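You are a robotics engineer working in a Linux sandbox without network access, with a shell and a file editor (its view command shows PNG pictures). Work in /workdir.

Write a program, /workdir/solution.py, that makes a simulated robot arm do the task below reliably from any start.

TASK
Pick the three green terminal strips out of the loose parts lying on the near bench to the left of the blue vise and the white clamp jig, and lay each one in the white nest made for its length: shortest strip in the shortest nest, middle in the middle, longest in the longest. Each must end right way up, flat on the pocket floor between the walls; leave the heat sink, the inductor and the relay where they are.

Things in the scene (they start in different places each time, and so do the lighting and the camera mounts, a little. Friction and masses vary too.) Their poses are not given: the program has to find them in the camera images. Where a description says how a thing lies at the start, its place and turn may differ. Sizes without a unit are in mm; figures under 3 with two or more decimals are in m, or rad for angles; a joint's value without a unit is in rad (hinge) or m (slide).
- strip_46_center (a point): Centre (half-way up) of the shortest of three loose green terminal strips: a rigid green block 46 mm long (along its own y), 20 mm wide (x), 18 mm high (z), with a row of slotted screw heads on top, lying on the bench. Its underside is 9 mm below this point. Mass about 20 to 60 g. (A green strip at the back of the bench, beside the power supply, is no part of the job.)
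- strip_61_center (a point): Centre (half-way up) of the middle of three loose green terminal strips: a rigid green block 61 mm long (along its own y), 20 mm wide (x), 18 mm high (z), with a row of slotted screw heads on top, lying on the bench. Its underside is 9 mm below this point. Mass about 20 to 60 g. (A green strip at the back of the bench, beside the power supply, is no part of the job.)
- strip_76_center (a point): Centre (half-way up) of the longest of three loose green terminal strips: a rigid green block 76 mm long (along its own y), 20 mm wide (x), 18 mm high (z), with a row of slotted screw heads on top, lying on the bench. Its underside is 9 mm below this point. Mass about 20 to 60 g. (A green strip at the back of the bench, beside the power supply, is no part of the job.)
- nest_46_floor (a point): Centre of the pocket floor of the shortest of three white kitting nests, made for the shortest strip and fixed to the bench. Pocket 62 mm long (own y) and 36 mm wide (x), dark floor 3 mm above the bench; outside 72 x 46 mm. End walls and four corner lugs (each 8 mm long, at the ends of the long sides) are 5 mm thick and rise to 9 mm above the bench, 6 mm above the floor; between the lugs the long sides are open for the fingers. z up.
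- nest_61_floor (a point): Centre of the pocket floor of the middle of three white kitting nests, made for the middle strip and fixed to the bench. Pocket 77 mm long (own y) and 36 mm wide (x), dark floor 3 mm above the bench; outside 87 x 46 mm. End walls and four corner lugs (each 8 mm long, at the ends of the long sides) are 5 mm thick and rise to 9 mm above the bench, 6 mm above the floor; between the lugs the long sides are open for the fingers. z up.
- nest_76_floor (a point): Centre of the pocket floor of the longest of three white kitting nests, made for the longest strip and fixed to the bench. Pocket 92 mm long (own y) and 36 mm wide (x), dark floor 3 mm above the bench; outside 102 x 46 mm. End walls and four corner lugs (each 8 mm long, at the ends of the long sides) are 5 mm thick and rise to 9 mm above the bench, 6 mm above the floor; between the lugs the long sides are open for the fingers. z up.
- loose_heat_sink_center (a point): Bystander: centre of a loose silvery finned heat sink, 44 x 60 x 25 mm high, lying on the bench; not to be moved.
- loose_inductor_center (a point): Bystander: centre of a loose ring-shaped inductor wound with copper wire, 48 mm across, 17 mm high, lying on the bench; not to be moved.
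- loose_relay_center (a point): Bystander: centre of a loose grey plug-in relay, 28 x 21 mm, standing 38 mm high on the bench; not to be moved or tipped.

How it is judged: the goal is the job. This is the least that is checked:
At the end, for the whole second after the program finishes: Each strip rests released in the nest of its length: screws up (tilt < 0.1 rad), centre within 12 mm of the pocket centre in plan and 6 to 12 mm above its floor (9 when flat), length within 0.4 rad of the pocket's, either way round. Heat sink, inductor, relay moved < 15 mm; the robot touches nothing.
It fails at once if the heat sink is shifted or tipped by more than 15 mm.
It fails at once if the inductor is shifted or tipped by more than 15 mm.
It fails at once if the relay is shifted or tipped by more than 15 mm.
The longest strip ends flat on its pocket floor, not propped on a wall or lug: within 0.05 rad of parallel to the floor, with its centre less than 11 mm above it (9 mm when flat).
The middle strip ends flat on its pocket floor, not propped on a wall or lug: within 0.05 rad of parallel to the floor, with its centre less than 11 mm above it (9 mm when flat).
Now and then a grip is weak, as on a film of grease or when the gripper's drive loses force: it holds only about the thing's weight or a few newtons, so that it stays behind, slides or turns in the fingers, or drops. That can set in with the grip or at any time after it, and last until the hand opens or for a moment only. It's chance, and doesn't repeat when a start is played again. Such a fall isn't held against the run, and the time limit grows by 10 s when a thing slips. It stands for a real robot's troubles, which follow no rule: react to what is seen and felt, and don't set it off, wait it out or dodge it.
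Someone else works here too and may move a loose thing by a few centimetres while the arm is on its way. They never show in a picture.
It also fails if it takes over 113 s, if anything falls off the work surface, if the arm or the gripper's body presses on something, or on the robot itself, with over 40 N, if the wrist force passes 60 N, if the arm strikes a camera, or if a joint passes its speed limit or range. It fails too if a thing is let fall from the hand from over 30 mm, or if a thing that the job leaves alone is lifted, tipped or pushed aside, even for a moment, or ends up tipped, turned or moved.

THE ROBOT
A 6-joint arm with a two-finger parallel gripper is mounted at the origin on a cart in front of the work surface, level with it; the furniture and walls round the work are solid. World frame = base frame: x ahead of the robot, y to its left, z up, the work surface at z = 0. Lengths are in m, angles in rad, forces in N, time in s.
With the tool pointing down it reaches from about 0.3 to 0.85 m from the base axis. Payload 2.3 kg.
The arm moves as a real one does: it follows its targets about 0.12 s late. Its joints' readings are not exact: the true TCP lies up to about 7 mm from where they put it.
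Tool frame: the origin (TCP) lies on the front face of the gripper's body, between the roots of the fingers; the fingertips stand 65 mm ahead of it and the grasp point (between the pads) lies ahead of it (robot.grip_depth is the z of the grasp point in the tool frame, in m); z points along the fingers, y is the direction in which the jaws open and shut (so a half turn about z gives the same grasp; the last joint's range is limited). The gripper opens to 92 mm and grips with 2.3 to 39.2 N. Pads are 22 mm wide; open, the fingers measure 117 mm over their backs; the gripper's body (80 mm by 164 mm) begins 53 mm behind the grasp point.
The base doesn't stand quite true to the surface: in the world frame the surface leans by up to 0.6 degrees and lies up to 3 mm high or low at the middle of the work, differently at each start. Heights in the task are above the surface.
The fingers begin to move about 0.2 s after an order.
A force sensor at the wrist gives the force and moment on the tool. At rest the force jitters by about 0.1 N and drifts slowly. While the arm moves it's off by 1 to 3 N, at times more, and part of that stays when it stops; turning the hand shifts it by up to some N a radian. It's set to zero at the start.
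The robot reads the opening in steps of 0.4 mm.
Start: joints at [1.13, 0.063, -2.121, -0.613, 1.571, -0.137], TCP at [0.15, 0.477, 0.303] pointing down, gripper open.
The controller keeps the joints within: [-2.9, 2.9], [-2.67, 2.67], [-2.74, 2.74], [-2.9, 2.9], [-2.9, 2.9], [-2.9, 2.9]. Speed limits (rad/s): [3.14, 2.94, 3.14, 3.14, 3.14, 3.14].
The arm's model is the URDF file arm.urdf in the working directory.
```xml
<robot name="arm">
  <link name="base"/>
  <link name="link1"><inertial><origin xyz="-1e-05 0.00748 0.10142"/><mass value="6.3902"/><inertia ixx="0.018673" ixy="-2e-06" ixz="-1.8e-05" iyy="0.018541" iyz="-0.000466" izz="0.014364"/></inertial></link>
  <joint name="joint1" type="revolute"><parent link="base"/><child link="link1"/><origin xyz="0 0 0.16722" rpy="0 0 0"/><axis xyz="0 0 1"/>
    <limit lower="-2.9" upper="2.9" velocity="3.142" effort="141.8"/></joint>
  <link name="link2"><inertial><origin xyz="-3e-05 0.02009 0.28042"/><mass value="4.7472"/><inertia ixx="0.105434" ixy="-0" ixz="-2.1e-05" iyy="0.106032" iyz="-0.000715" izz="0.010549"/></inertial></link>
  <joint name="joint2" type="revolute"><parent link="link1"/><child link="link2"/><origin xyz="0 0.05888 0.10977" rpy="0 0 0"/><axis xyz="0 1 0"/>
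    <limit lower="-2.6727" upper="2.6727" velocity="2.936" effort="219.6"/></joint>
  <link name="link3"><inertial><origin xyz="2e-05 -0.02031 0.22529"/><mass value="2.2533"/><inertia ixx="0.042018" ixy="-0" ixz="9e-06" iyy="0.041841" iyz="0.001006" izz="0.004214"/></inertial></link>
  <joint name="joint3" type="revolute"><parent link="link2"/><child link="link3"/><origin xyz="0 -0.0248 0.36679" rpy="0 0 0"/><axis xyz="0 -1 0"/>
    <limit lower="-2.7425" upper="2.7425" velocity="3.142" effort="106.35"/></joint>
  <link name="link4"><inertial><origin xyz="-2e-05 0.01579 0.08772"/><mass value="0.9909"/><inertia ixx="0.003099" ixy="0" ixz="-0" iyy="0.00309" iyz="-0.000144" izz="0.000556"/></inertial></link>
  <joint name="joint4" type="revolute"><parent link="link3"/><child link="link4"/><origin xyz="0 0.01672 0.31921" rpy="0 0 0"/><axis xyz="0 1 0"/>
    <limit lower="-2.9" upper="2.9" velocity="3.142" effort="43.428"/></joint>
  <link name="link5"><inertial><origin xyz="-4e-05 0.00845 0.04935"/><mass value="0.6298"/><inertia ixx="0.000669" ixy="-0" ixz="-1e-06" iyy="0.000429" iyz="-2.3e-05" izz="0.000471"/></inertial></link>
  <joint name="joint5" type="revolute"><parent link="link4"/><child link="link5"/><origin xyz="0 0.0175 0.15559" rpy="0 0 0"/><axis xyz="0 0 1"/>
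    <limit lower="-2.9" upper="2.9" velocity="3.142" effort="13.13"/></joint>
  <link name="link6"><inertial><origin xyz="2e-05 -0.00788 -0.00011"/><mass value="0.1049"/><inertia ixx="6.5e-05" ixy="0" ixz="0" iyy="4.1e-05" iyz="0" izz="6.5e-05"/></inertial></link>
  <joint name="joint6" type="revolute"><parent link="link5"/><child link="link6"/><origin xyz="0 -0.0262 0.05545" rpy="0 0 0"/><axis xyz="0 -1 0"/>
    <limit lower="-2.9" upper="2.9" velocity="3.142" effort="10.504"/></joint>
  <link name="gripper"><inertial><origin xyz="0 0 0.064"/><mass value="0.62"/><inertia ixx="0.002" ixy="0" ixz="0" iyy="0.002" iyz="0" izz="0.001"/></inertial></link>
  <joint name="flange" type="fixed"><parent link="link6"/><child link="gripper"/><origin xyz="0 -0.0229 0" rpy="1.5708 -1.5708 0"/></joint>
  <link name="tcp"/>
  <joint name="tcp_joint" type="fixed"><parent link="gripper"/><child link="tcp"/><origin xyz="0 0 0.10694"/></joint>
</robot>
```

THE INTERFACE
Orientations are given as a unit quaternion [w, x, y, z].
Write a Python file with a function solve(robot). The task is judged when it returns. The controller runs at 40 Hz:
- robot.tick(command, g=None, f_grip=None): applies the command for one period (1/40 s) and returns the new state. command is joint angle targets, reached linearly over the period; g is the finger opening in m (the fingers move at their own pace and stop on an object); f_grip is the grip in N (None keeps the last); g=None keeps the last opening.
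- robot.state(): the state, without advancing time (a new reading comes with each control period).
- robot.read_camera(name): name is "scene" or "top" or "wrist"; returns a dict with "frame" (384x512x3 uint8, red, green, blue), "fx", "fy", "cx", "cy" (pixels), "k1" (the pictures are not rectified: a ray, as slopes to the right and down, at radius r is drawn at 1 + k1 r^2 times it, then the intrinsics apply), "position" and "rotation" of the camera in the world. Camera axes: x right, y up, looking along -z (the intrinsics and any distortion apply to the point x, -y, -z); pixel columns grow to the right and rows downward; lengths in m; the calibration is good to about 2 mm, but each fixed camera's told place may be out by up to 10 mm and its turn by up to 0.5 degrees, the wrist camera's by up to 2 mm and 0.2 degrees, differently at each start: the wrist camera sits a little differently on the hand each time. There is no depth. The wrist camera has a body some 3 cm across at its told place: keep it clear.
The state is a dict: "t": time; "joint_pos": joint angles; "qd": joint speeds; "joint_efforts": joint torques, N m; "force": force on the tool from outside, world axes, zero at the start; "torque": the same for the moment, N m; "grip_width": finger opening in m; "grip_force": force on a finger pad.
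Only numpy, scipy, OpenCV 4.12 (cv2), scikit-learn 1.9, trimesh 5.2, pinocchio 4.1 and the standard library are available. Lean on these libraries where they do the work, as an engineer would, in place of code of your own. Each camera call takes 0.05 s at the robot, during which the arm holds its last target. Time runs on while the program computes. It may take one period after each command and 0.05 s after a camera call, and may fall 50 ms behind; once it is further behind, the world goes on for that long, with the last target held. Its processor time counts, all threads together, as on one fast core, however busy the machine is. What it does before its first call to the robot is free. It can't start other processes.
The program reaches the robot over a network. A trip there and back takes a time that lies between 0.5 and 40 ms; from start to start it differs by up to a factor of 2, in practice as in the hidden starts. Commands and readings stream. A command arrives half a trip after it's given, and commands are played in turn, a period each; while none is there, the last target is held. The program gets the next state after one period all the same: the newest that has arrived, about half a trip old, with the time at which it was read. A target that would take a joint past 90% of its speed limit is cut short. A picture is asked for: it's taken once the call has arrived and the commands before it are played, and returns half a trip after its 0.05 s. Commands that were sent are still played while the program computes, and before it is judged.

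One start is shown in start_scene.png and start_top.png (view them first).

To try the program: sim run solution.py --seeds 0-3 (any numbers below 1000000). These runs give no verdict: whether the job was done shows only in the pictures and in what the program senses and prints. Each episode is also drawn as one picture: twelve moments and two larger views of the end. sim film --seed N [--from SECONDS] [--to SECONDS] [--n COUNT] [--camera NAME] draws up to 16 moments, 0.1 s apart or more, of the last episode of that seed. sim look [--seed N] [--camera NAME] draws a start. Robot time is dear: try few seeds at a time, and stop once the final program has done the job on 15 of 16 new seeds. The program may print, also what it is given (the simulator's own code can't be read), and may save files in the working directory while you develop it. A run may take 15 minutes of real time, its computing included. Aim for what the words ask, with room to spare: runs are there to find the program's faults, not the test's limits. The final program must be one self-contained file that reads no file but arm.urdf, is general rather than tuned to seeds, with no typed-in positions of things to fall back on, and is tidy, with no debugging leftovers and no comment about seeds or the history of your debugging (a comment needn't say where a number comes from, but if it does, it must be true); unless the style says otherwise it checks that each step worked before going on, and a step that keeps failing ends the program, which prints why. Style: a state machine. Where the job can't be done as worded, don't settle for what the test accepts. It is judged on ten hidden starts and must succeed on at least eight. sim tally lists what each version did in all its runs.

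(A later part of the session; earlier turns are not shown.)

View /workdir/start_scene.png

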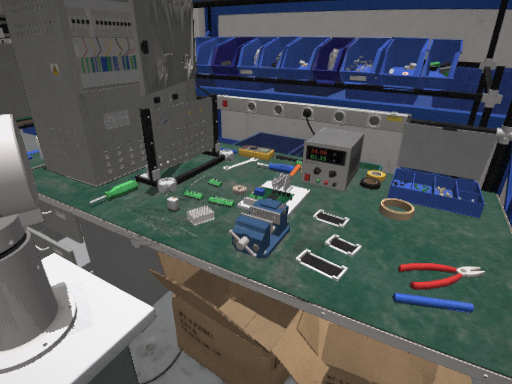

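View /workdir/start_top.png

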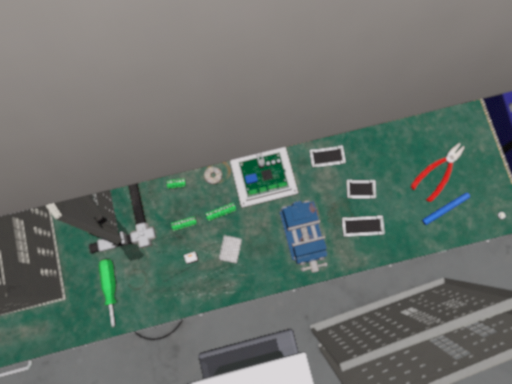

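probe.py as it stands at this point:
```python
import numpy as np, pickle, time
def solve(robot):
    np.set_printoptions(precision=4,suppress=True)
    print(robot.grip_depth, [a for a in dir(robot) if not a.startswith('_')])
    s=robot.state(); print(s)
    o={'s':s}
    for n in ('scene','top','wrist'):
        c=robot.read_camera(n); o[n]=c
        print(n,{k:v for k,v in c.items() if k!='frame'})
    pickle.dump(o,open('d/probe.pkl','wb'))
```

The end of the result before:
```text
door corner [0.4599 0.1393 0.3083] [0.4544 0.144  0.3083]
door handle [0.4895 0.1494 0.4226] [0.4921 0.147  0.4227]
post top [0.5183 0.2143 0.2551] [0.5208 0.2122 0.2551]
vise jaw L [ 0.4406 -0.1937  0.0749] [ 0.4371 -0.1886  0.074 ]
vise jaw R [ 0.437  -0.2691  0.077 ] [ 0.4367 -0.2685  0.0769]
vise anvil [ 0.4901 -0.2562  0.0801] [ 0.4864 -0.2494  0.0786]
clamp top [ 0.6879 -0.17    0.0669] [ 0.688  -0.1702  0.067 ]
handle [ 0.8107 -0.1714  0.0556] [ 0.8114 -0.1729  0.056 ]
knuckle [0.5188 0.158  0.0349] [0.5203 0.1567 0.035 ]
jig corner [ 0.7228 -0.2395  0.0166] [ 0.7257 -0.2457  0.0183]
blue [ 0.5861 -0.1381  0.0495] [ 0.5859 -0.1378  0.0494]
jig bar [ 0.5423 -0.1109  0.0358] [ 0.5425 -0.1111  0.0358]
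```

```bash
cd /workdir; cat > probe.py <<'E'
import numpy as np, pickle, time, pinocchio as pin
from scipy.spatial.transform import Rotation as Ro
m=pin.buildModelFromUrdf('arm.urdf');d=m.createData();F=m.getFrameId('tcp')
def fk(q):
    pin.framesForwardKinematics(m,d,q);return d.oMf[F].copy()
def ik(T,q):
    for _ in range(30):
        e=pin.log6(fk(q).actInv(T)).vector
        if e@e<1e-12:break
        J=pin.computeFrameJacobian(m,d,q,F);s=np.linalg.solve(J.T@J+1e-6*np.eye(6),J.T@e);q=q+s*min(1,.4/abs(s).max())
    return q
def pose(x,y,z,a): return pin.SE3(Ro.from_euler('ZX',[a,np.pi]).as_matrix(),np.array([x,y,z]))
def solve(robot):
    np.set_printoptions(precision=4,suppress=True,linewidth=200)
    S={'q':robot.state()['joint_pos']};out=[]
    def mv(T,t,g=None):
        A=fk(S['q']);n=int(t*40);w=pin.log3(A.rotation.T@T.rotation)
        for i in range(1,n+1):
            s=i/n;s=s**3*(10-15*s+6*s*s)
            S['q']=ik(pin.SE3(A.rotation@pin.exp3(w*s),A.translation*(1-s)+T.translation*s),S['q']);robot.tick(S['q'],g)
    def snap():
        for _ in range(12): s=robot.tick(S['q'])
        c=robot.read_camera('wrist');T=fk(s['joint_pos']);out.append(dict(s=s,wrist=c,scene=robot.read_camera('scene'),top=robot.read_camera('top')))
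        print(s['t'],T.translation-fk(S['q']).translation,T.actInv(c['position']),s['force'],s['grip_width'])
    mv(pose(.28,.2,.27,.6),1.5);mv(pose(.34,-.02,.27,0),1.2)
    mv(pose(.42,-.02,.27,0),.8);snap()
    mv(pose(.56,-.02,.27,0),1);snap()
    mv(pose(.52,-.35,.27,0),1.6);snap()
    mv(pose(.42,-.35,.27,0),1);snap()
    mv(pose(.5,-.37,.16,-1.57),1.6,.05);snap()
    mv(pose(.5,-.2,.22,-1.57),1.2);snap()
    mv(pose(.5,.03,.16,-1.57),1.4);snap()
    mv(pose(.58,.0,.16,0),1.6);snap()
    mv(pose(.42,.03,.16,0),1.2);snap()
    if TOUCH:
        mv(pose(.35,-.08,.16,0),1);mv(pose(.35,-.08,.08,0),1);snap();f0=robot.state()['force'];z=.08
        while z>.052:
            z-=.012/40;S['q']=ik(pose(.35,-.08,z,0),S['q']);s=robot.tick(S['q'])
            print('%.4f %.4f'%(z,fk(s['joint_pos']).translation[2]),s['force']-f0)
            if s['force'][2]-f0[2]>3:break
        for i in range(12):
            s=robot.tick(S['q']);print('hold %.4f'%fk(s['joint_pos']).translation[2],s['force']-f0)
        mv(pose(.35,-.08,.16,0),1)
    pickle.dump(out,open('d/p_%d.pkl'%(out[0]['wrist']['fx']*1000),'wb'))
TOUCH=True
E
sim run probe.py --seeds 5; sed -i 's/TOUCH=True/TOUCH=False/' probe.py; sim run probe.py --seeds 2-3; ls -t d pics
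```

```text
seed 5: ran (24.63 s)
  peaks (forces smoothed over 0.04 s; joint_speed as a share of its limit): {'wrist_N': 37.74, 'joint_speed': 0.6}
  printed:
    3.8 [-0.0003  0.0001  0.0008] [ 0.0694 -0.0135 -0.0873] [ 0.5639 -0.6692 -0.0194] 0.091728
    5.275 [-0.     -0.      0.0009] [ 0.0694 -0.0135 -0.0873] [ 0.6285 -0.366   0.5588] 0.091728
    7.35 [0.     0.0008 0.0001] [ 0.0694 -0.0135 -0.0873] [ 0.6438 -0.4064 -0.1044] 0.091728
    8.825 [ 0.0004 -0.0002  0.0003] [ 0.0694 -0.0135 -0.0873] [ 0.7507 -0.3646  0.081 ] 0.091728
    10.9 [-0.0004  0.     -0.0005] [ 0.0694 -0.0136 -0.0873] [ 0.2035 -1.0958  0.2597] 0.049868
    12.575 [ 0.0001 -0.0004 -0.0001] [ 0.0694 -0.0135 -0.0873] [ 0.1014 -1.0618 -0.1115] 0.049868
    14.45 [-0.0001 -0.0003  0.0003] [ 0.0694 -0.0135 -0.0873] [ 0.4723 -0.9274 -0.2192] 0.049868
    16.525 [ 0.      0.0003 -0.0001] [ 0.0694 -0.0135 -0.0873] [ 1.1021 -0.5774 -0.0604] 0.049868
    18.2 [ 0.0006 -0.0002  0.0003] [ 0.0694 -0.0135 -0.0873] [ 0.8227 -0.7505  0.1237] 0.049868
    20.675 [0.0004 0.     0.0012] [ 0.0694 -0.0135 -0.0873] [ 0.8755 -0.8863 -0.1452] 0.049868
    0.0797 0.0809 [ 0.012  -0.2116 -0.1619]
    0.0794 0.0808 [-0.2291 -0.0734 -0.2299]
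    0.0791 0.0806 [-0.2969 -0.1131 -0.0886]
    0.0788 0.0806 [-0.0533 -0.0933  0.0561]
    0.0785 0.0804 [-0.3546 -0.0481  0.0762]
    0.0782 0.0803 [-0.2035 -0.0962  0.0683]
    0.0779 0.0800 [-0.4239 -0.0599  0.6551]
    0.0776 0.0797 [-0.3263  0.0464  0.5028]
    0.0773 0.0793 [-0.0665 -0.3484 -0.0342]
    0.0770 0.0789 [0.0191 0.1899 0.5393]
    0.0767 0.0784 [ 0.4676 -0.2241  0.2367]
    0.0764 0.0780 [ 0.3167 -0.5463  0.3893]
    0.0761 0.0776 [ 0.4696 -0.2174  0.9133]
    0.0758 0.0772 [ 0.3548 -0.3535  0.5496]
    0.0755 0.0768 [0.4945 0.0541 0.0769]
    0.0752 0.0765 [0.4892 0.1192 0.6011]
    0.0749 0.0761 [0.1939 0.038  0.6896]
    0.0746 0.0758 [0.5349 0.3209 0.2458]
    0.0743 0.0756 [1.1787 0.4093 0.3542]
    0.0740 0.0753 [0.3599 0.8506 0.2051]
    0.0737 0.0750 [0.4425 0.7982 0.507 ]
    0.0734 0.0747 [0.4591 0.6172 0.1975]
    0.0731 0.0745 [ 0.393  -0.0556  0.1567]
    0.0728 0.0742 [ 0.4488  0.1253 -0.3744]
    0.0725 0.0739 [0.3202 0.1481 0.0102]
    0.0722 0.0736 [-0.1264  0.5046  0.119 ]
    0.0719 0.0734 [ 0.2176  0.1379 -0.3409]
    0.0716 0.0731 [-0.098   0.0794  0.0924]
    0.0713 0.0728 [-0.2675  0.6342  0.305 ]
    0.0710 0.0725 [-0.3753  0.1804  0.4196]
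    0.0707 0.0722 [-0.0439  0.4717 -0.0767]
    0.0704 0.0719 [-0.1704  0.1601 -0.0904]
    0.0701 0.0716 [-0.0741  0.409   0.087 ]
    0.0698 0.0713 [-0.0851 -0.0141 -0.1956]
    0.0695 0.0710 [-0.0542  0.095  -0.2829]
    0.0692 0.0707 [ 0.0466 -0.102   0.1804]
    0.0689 0.0704 [-0.2242  0.186   0.3452]
    0.0686 0.0701 [0.4223 0.6196 0.1161]
    0.0683 0.0698 [ 0.6068  0.676  -0.1426]
    0.0680 0.0695 [ 0.2619  0.5313 -0.2783]
    0.0677 0.0692 [ 0.0937  0.6098 -0.4582]
    0.0674 0.0689 [-0.0514  0.6703 -0.1331]
    0.0671 0.0686 [-0.0488  0.4494  0.0333]
    0.0668 0.0683 [ 0.1131 -0.0024 -0.4805]
    0.0665 0.0680 [-0.2605  0.2844 -0.2619]
    0.0662 0.0677 [-0.1476 -0.0216 -0.1549]
    0.0659 0.0674 [-3.4186  0.7524  8.5793]
    hold 0.0674 [-9.2684  2.5136 17.818 ]
    hold 0.0673 [-13.3382   3.6633  23.7558]
    hold 0.0673 [-16.3956   4.2697  30.1544]
    hold 0.0673 [-17.5677   4.4085  32.7659]
    hold 0.0673 [-16.9151   4.327   34.0403]
    hold 0.0673 [-16.6189   4.0342  33.3806]
    hold 0.0673 [-16.6302   4.0369  33.4124]
    hold 0.0673 [-17.0867   4.0685  33.2309]
    hold 0.0673 [-17.0326   4.0567  33.1536]
    hold 0.0673 [-17.1941   4.1162  33.2754]
    hold 0.0673 [-17.0073   4.2414  33.0742]
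    hold 0.0673 [-17.0262   4.0497  33.1204]
seed 5 drawn, picture: /workdir/pics/film_2_5.png
1 run
seed 2: ran (19.75 s)
  peaks (forces smoothed over 0.04 s; joint_speed as a share of its limit): {'wrist_N': 0.65, 'joint_speed': 0.6}; upsets: ['strip_46 was moved 19 mm at 13.8 s']
  printed:
    3.8 [-0.0003  0.0001  0.0008] [ 0.0694 -0.0135 -0.0873] [-0.2582 -0.417   0.4588] 0.091728
    5.2833 [-0.     -0.      0.0009] [ 0.0694 -0.0135 -0.0873] [-0.4839 -0.4667  0.4276] 0.091728
    7.3667 [0.     0.0008 0.0001] [ 0.0694 -0.0135 -0.0873] [-0.7788 -0.0058  0.1194] 0.091728
    8.85 [ 0.0004 -0.0002  0.0003] [ 0.0694 -0.0135 -0.0873] [-0.2157 -0.5269 -0.2264] 0.091728
    10.9333 [-0.0004  0.     -0.0005] [ 0.0694 -0.0136 -0.0873] [-0.4525 -0.23   -0.0832] 0.049868
    12.6167 [ 0.0001 -0.0004 -0.0001] [ 0.0694 -0.0135 -0.0873] [-0.1698 -0.1365  0.1468] 0.049868
    14.5 [-0.0001 -0.0003  0.0003] [ 0.0694 -0.0135 -0.0873] [-0.3999 -0.2545 -0.0725] 0.049868
    16.5833 [ 0.      0.0003 -0.0001] [ 0.0694 -0.0135 -0.0873] [-0.0666 -0.2774 -0.0585] 0.049868
    18.2667 [ 0.0006 -0.0002  0.0003] [ 0.0694 -0.0135 -0.0873] [-0.3028 -0.0967  0.3328] 0.049868
seed 3: ran (19.66 s)
  peaks (forces smoothed over 0.04 s; joint_speed as a share of its limit): {'wrist_N': 0.65, 'joint_speed': 0.6}; upsets: ['strip_46 was moved 25 mm at 4.4 s']
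  printed:
    3.8 [-0.0003  0.0001  0.0008] [ 0.0694 -0.0135 -0.0873] [-0.1608 -0.3371 -0.4611] 0.091728
    5.275 [-0.     -0.      0.0009] [ 0.0694 -0.0135 -0.0873] [ 0.115  -0.0866 -0.8338] 0.091728
    7.3417 [0.     0.0008 0.0001] [ 0.0694 -0.0135 -0.0873] [-0.0565 -0.8629 -0.2428] 0.091728
    8.8167 [ 0.0004 -0.0002  0.0003] [ 0.0694 -0.0135 -0.0873] [ 0.167  -0.1501 -1.0218] 0.091728
    10.8917 [-0.0004  0.     -0.0005] [ 0.0694 -0.0136 -0.0873] [-0.3107 -0.6446 -0.7313] 0.049868
    12.5667 [ 0.0001 -0.0004 -0.0001] [ 0.0694 -0.0135 -0.0873] [-0.406  -0.6899 -0.2317] 0.049868
    14.4417 [-0.0001 -0.0003  0.0003] [ 0.0694 -0.0136 -0.0873] [-0.1906 -0.5212 -0.6193] 0.049868
    16.5083 [ 0.      0.0003 -0.0001] [ 0.0694 -0.0135 -0.0873] [-0.2119 -0.6675 -0.4094] 0.049868
    18.1833 [ 0.0006 -0.0002  0.0003] [ 0.0694 -0.0135 -0.0873] [ 0.293  -0.8341 -0.4599] 0.049868
seed 2 drawn, picture: /workdir/pics/film_4_2.png
seed 3 drawn, picture: /workdir/pics/film_4_3.png
2 run
pics:
film_4_3.png
film_4_2.png
film_2_5.png
look_9.png
look_8.png
look_7.png
look_6.png
look_5.png
look_4.png
look_3.png
look_2.png
look_1.png

d:
p_339270.pkl
probe.pkl
```

```bash
cd /workdir; mv d/p_339270.pkl d/p3.pkl; python -c "
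import cv2,numpy as np,pickle
o=pickle.load(open('d/p3.pkl','rb'))
for n,f in(('wrist','m.png'),('scene','m2.png')):
  im=[cv2.resize(i[n]['frame'][...,::-1],(666,500),interpolation=cv2.INTER_CUBIC) for i in o]
  cv2.imwrite(f,np.vstack([np.hstack(im[i:i+3]) for i in (0,3,6)]))
print({k:v for k,v in o[0]['wrist'].items() if k!='frame'})
"
```

View /workdir/m.png

View /workdir/m2.png

```text
{'fx': 339.270734672639, 'fy': 339.270734672639, 'cx': 254.00880565554564, 'cy': 193.68045111933174, 'k1': -0.07879675145501276, 'position': array([ 0.48896744, -0.00633718,  0.3582573 ]), 'rotation': array([-0.70106372,  0.09217198, -0.09204089,  0.7011009 ])}
```

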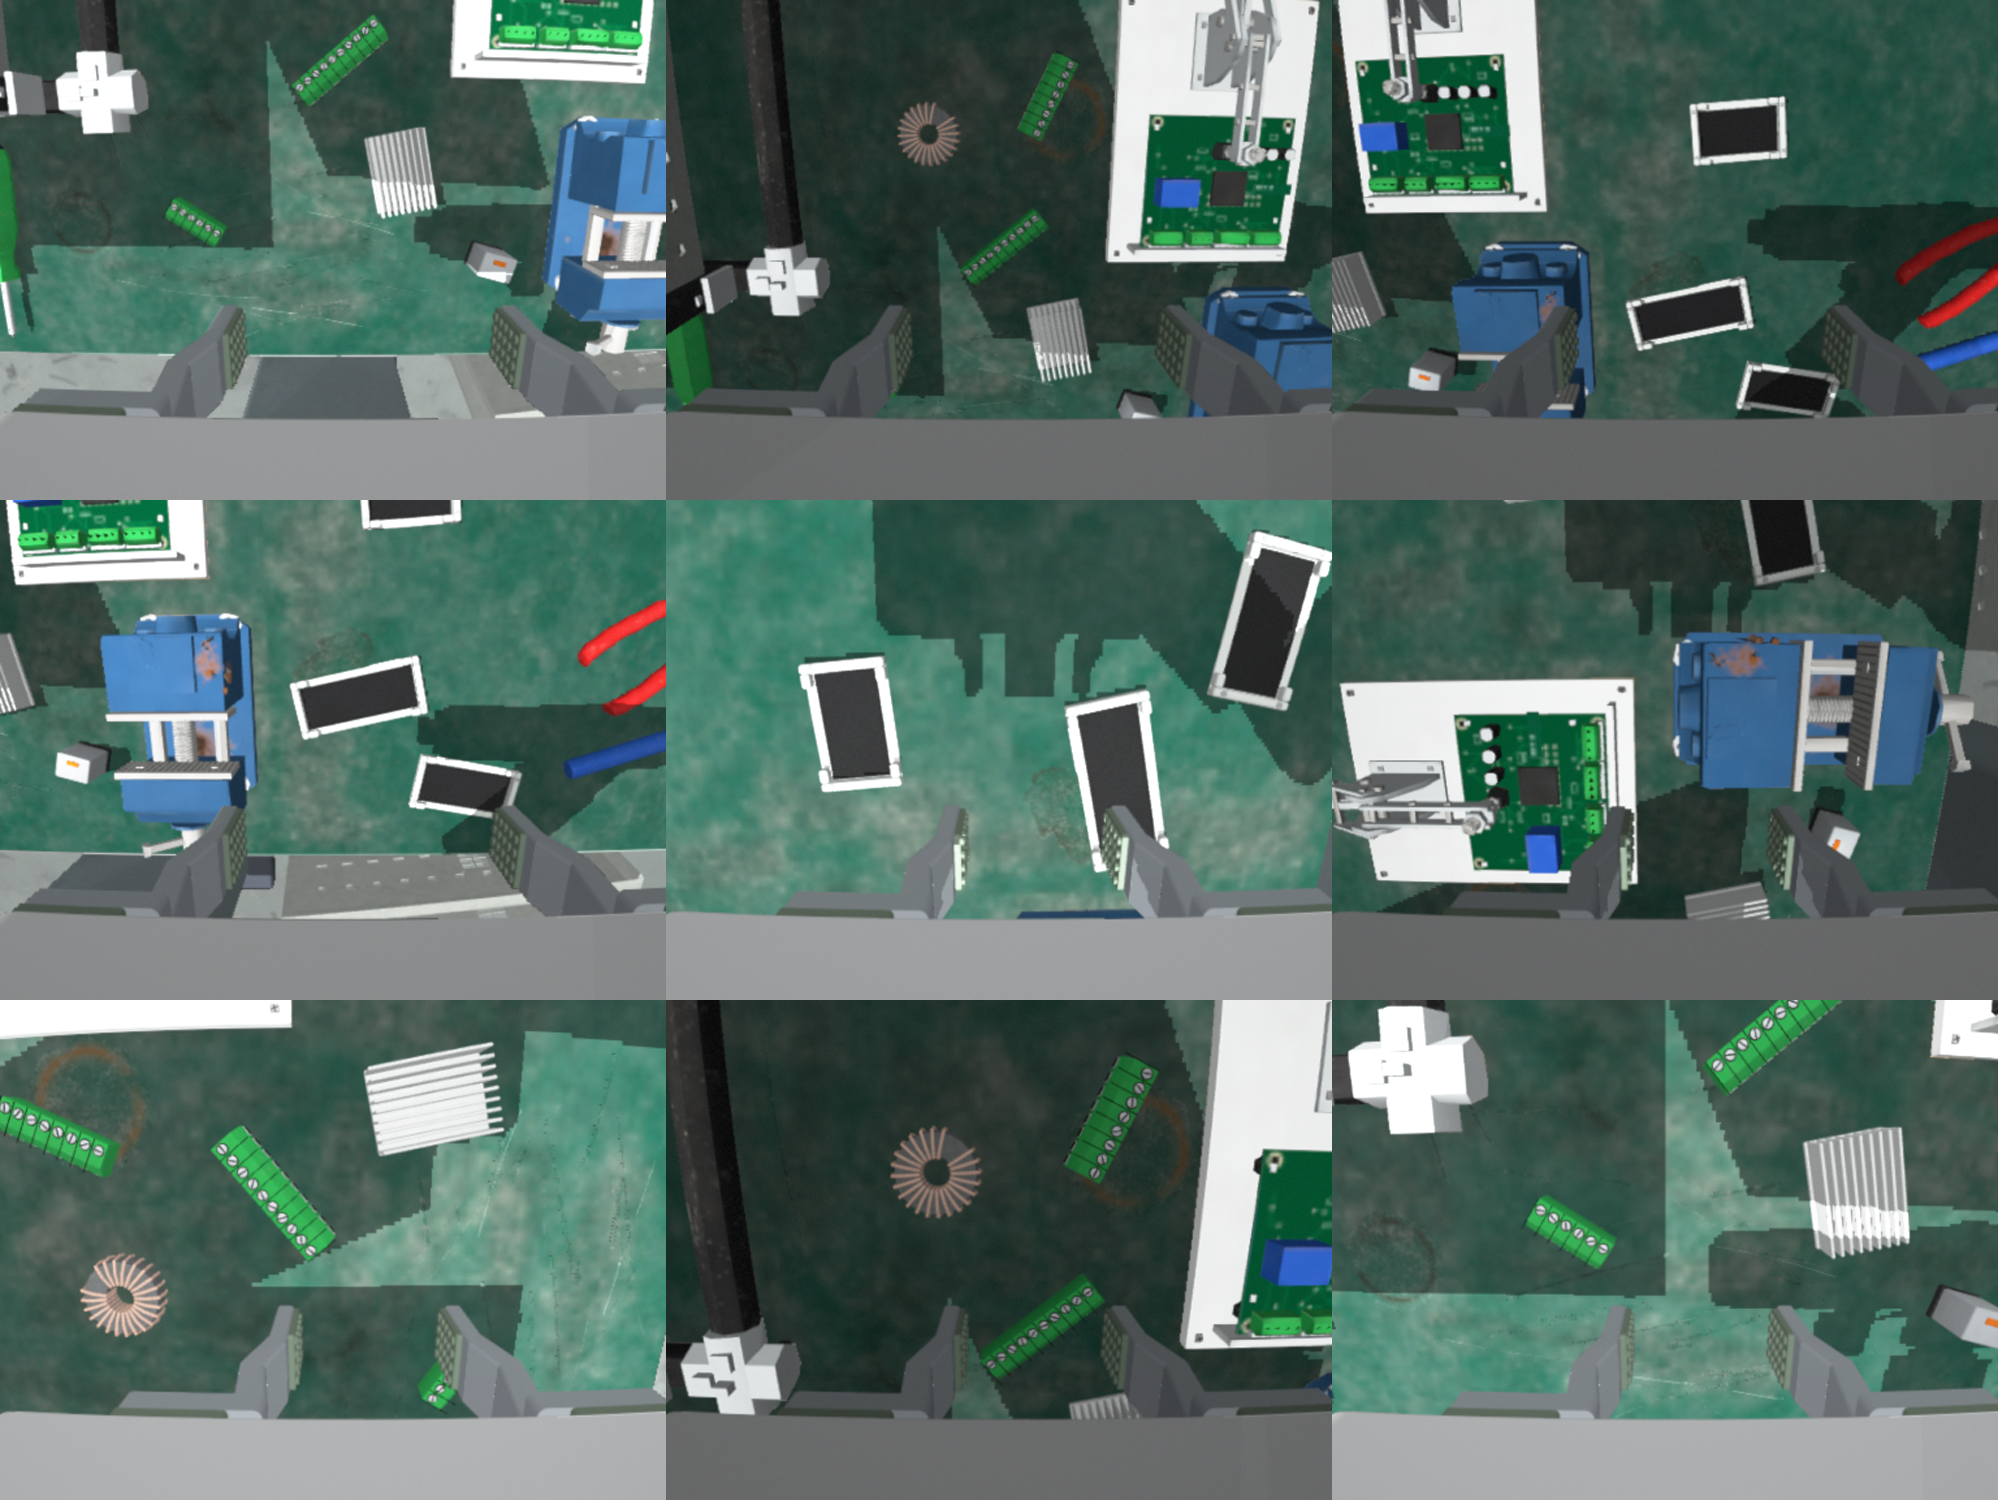

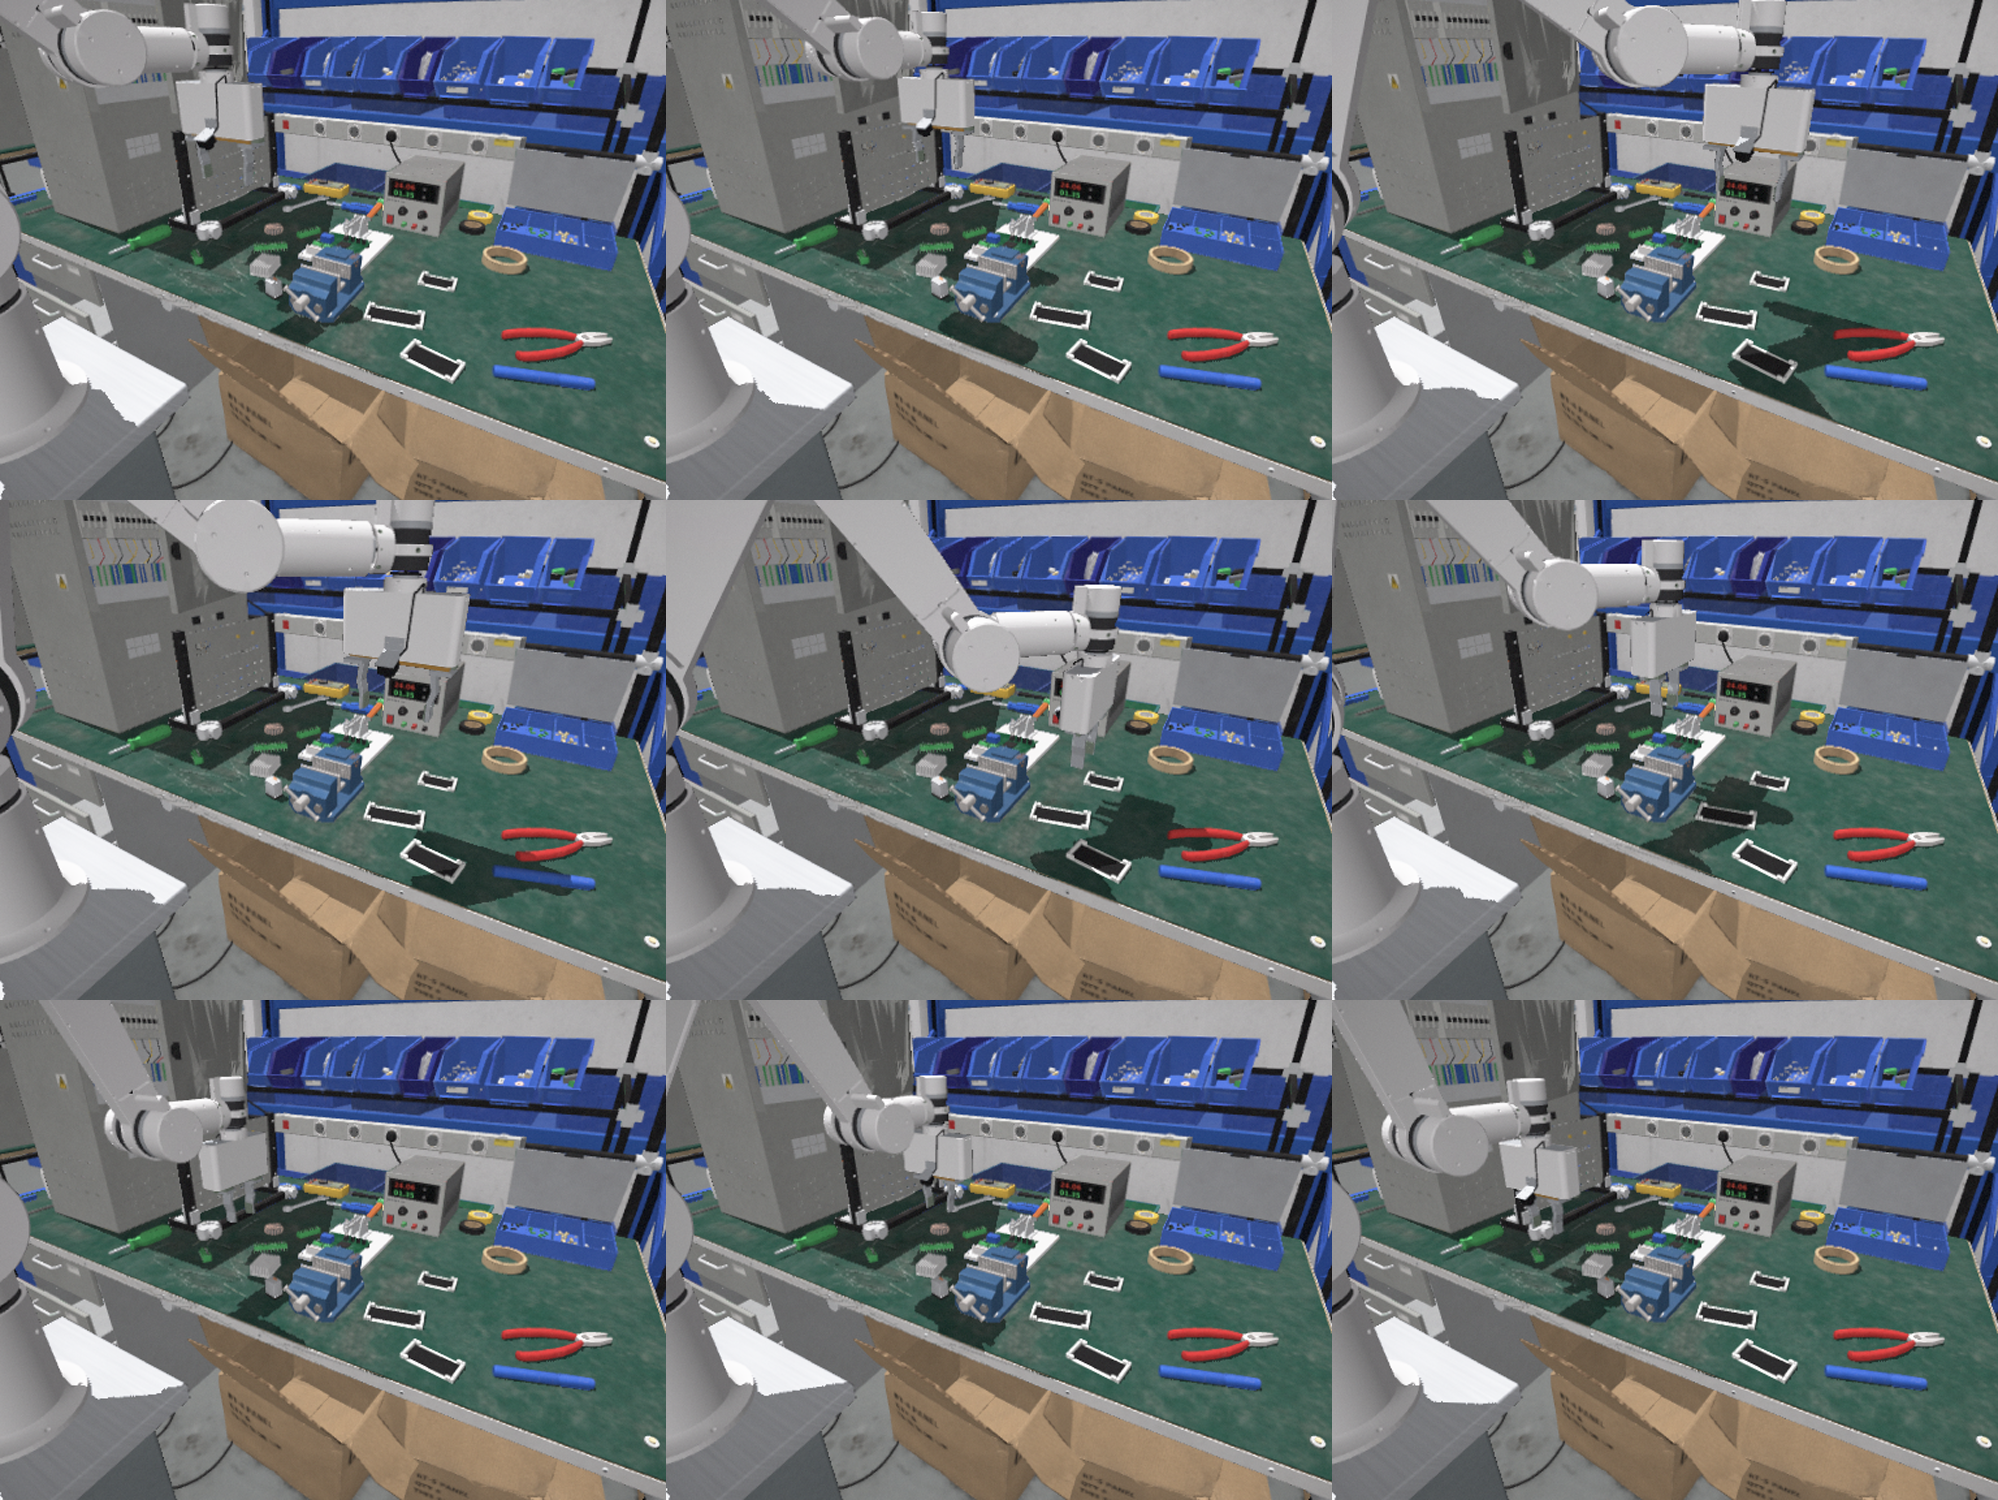

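```bash
cd /workdir; mv d/p3.pkl d/p2.pkl; cat > an2.py <<'E'
exec(open('an.py').read().split("xs=np")[0])
o=pickle.load(open('d/p2.pkl','rb'))
import itertools
out=[]
for k in (3,2,4,5,0,8):
    v=o[k];pin.framesForwardKinematics(m,d,v['s']['joint_pos']);T=d.oMf[f]
    im=cv2.resize(v['scene']['frame'][...,::-1],None,fx=4,fy=4,interpolation=cv2.INTER_CUBIC)
    def box(lo,hi,col):
        C=np.array(list(itertools.product(*zip(lo,hi))));u=(proj(v['scene'],C@T.rotation.T+T.translation)*4+1.5).astype(int)
        for i in range(8):
            for b in(1,2,4):
                if i&b==0: cv2.line(im,tuple(u[i]),tuple(u[i|b]),col,1)
    box((-.04,-.082,-.085),(.04,.082,0),(0,0,255));box((-.08,-.015,-.03),(-.04,.015,0),(0,255,0));box((-.035,-.035,-.21),(.035,.035,-.107),(255,0,255))
    c=(proj(v['scene'],T.translation+[0,0,.07])*4).astype(int);im=cv2.copyMakeBorder(im,400,400,400,400,0)
    out.append(im[c[1]+20:c[1]+780,c[0]+100:c[0]+700])
cv2.imwrite('m.png',np.vstack([np.hstack(out[:3]),np.hstack(out[3:])]))
out=[]
for k,(x,y) in((6,(210,148)),(7,(343,92)),(8,(184,180)),(6,(60,105)),(4,(142,172)),(4,(452,92)),(1,(293,75)),(5,(195,215))):
    im=o[k]['wrist']['frame'];im=cv2.getRectSubPix(im,(120,120),(x,y));out.append(cv2.resize(im[...,::-1],None,fx=4,fy=4,interpolation=cv2.INTER_CUBIC))
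cv2.imwrite('m2.png',np.vstack([np.hstack(out[:4]),np.hstack(out[4:])]))
print(o[7]['wrist']['frame'][92,315:370].tolist());print(o[4]['wrist']['frame'][172,100:180:2].tolist());print(o[5]['wrist']['frame'][185,185:210].tolist())
E
python an2.py | tail -3
```

View /workdir/m.png

View /workdir/m2.png

```text
[[40, 55, 50], [40, 55, 49], [33, 53, 44], [36, 53, 45], [38, 53, 44], [38, 48, 40], [31, 35, 28], [29, 31, 29], [54, 66, 58], [67, 96, 75], [39, 98, 53], [26, 98, 47], [25, 99, 47], [28, 100, 46], [26, 100, 45], [26, 100, 48], [28, 101, 46], [23, 101, 46], [26, 101, 46], [29, 102, 47], [28, 102, 47], [32, 107, 49], [32, 109, 50], [33, 110, 53], [31, 110, 51], [33, 107, 51], [32, 102, 50], [28, 90, 43], [28, 82, 40], [28, 85, 42], [28, 90, 42], [31, 101, 48], [27, 95, 43], [36, 69, 43], [78, 85, 81], [72, 75, 73], [94, 97, 97], [123, 127, 128], [128, 131, 132], [111, 115, 116], [67, 82, 72], [34, 93, 49], [37, 107, 52], [38, 100, 51], [34, 70, 45], [43, 56, 47], [42, 53, 47], [45, 54, 48], [46, 56, 49], [50, 59, 52], [51, 59, 54], [55, 63, 57], [45, 58, 51], [41, 52, 47], [36, 50, 44]]
[[77, 131, 116], [82, 135, 116], [85, 136, 118], [88, 137, 120], [90, 139, 121], [83, 137, 118], [111, 154, 138], [255, 255, 255], [255, 255, 255], [255, 255, 255], [240, 243, 242], [61, 63, 64], [58, 59, 60], [61, 62, 65], [59, 62, 63], [63, 64, 65], [64, 63, 65], [60, 61, 62], [63, 62, 63], [62, 62, 63], [58, 61, 62], [60, 62, 63], [64, 65, 65], [62, 63, 64], [62, 63, 65], [61, 61, 63], [61, 62, 62], [59, 62, 63], [62, 64, 65], [61, 64, 65], [63, 65, 65], [60, 63, 64], [60, 62, 64], [61, 62, 62], [255, 255, 255], [255, 255, 255], [255, 255, 255], [255, 255, 255], [124, 162, 147], [77, 135, 116]]
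[[1, 84, 48], [1, 88, 49], [5, 98, 54], [8, 103, 59], [9, 103, 59], [7, 102, 58], [21, 113, 63], [39, 139, 73], [47, 156, 77], [48, 161, 78], [39, 149, 71], [36, 118, 58], [38, 118, 58], [43, 154, 71], [53, 194, 89], [55, 197, 90], [56, 181, 87], [52, 146, 76], [45, 123, 66], [34, 112, 55], [49, 108, 63], [132, 157, 141], [200, 213, 210], [183, 191, 191], [83, 108, 95]]
```

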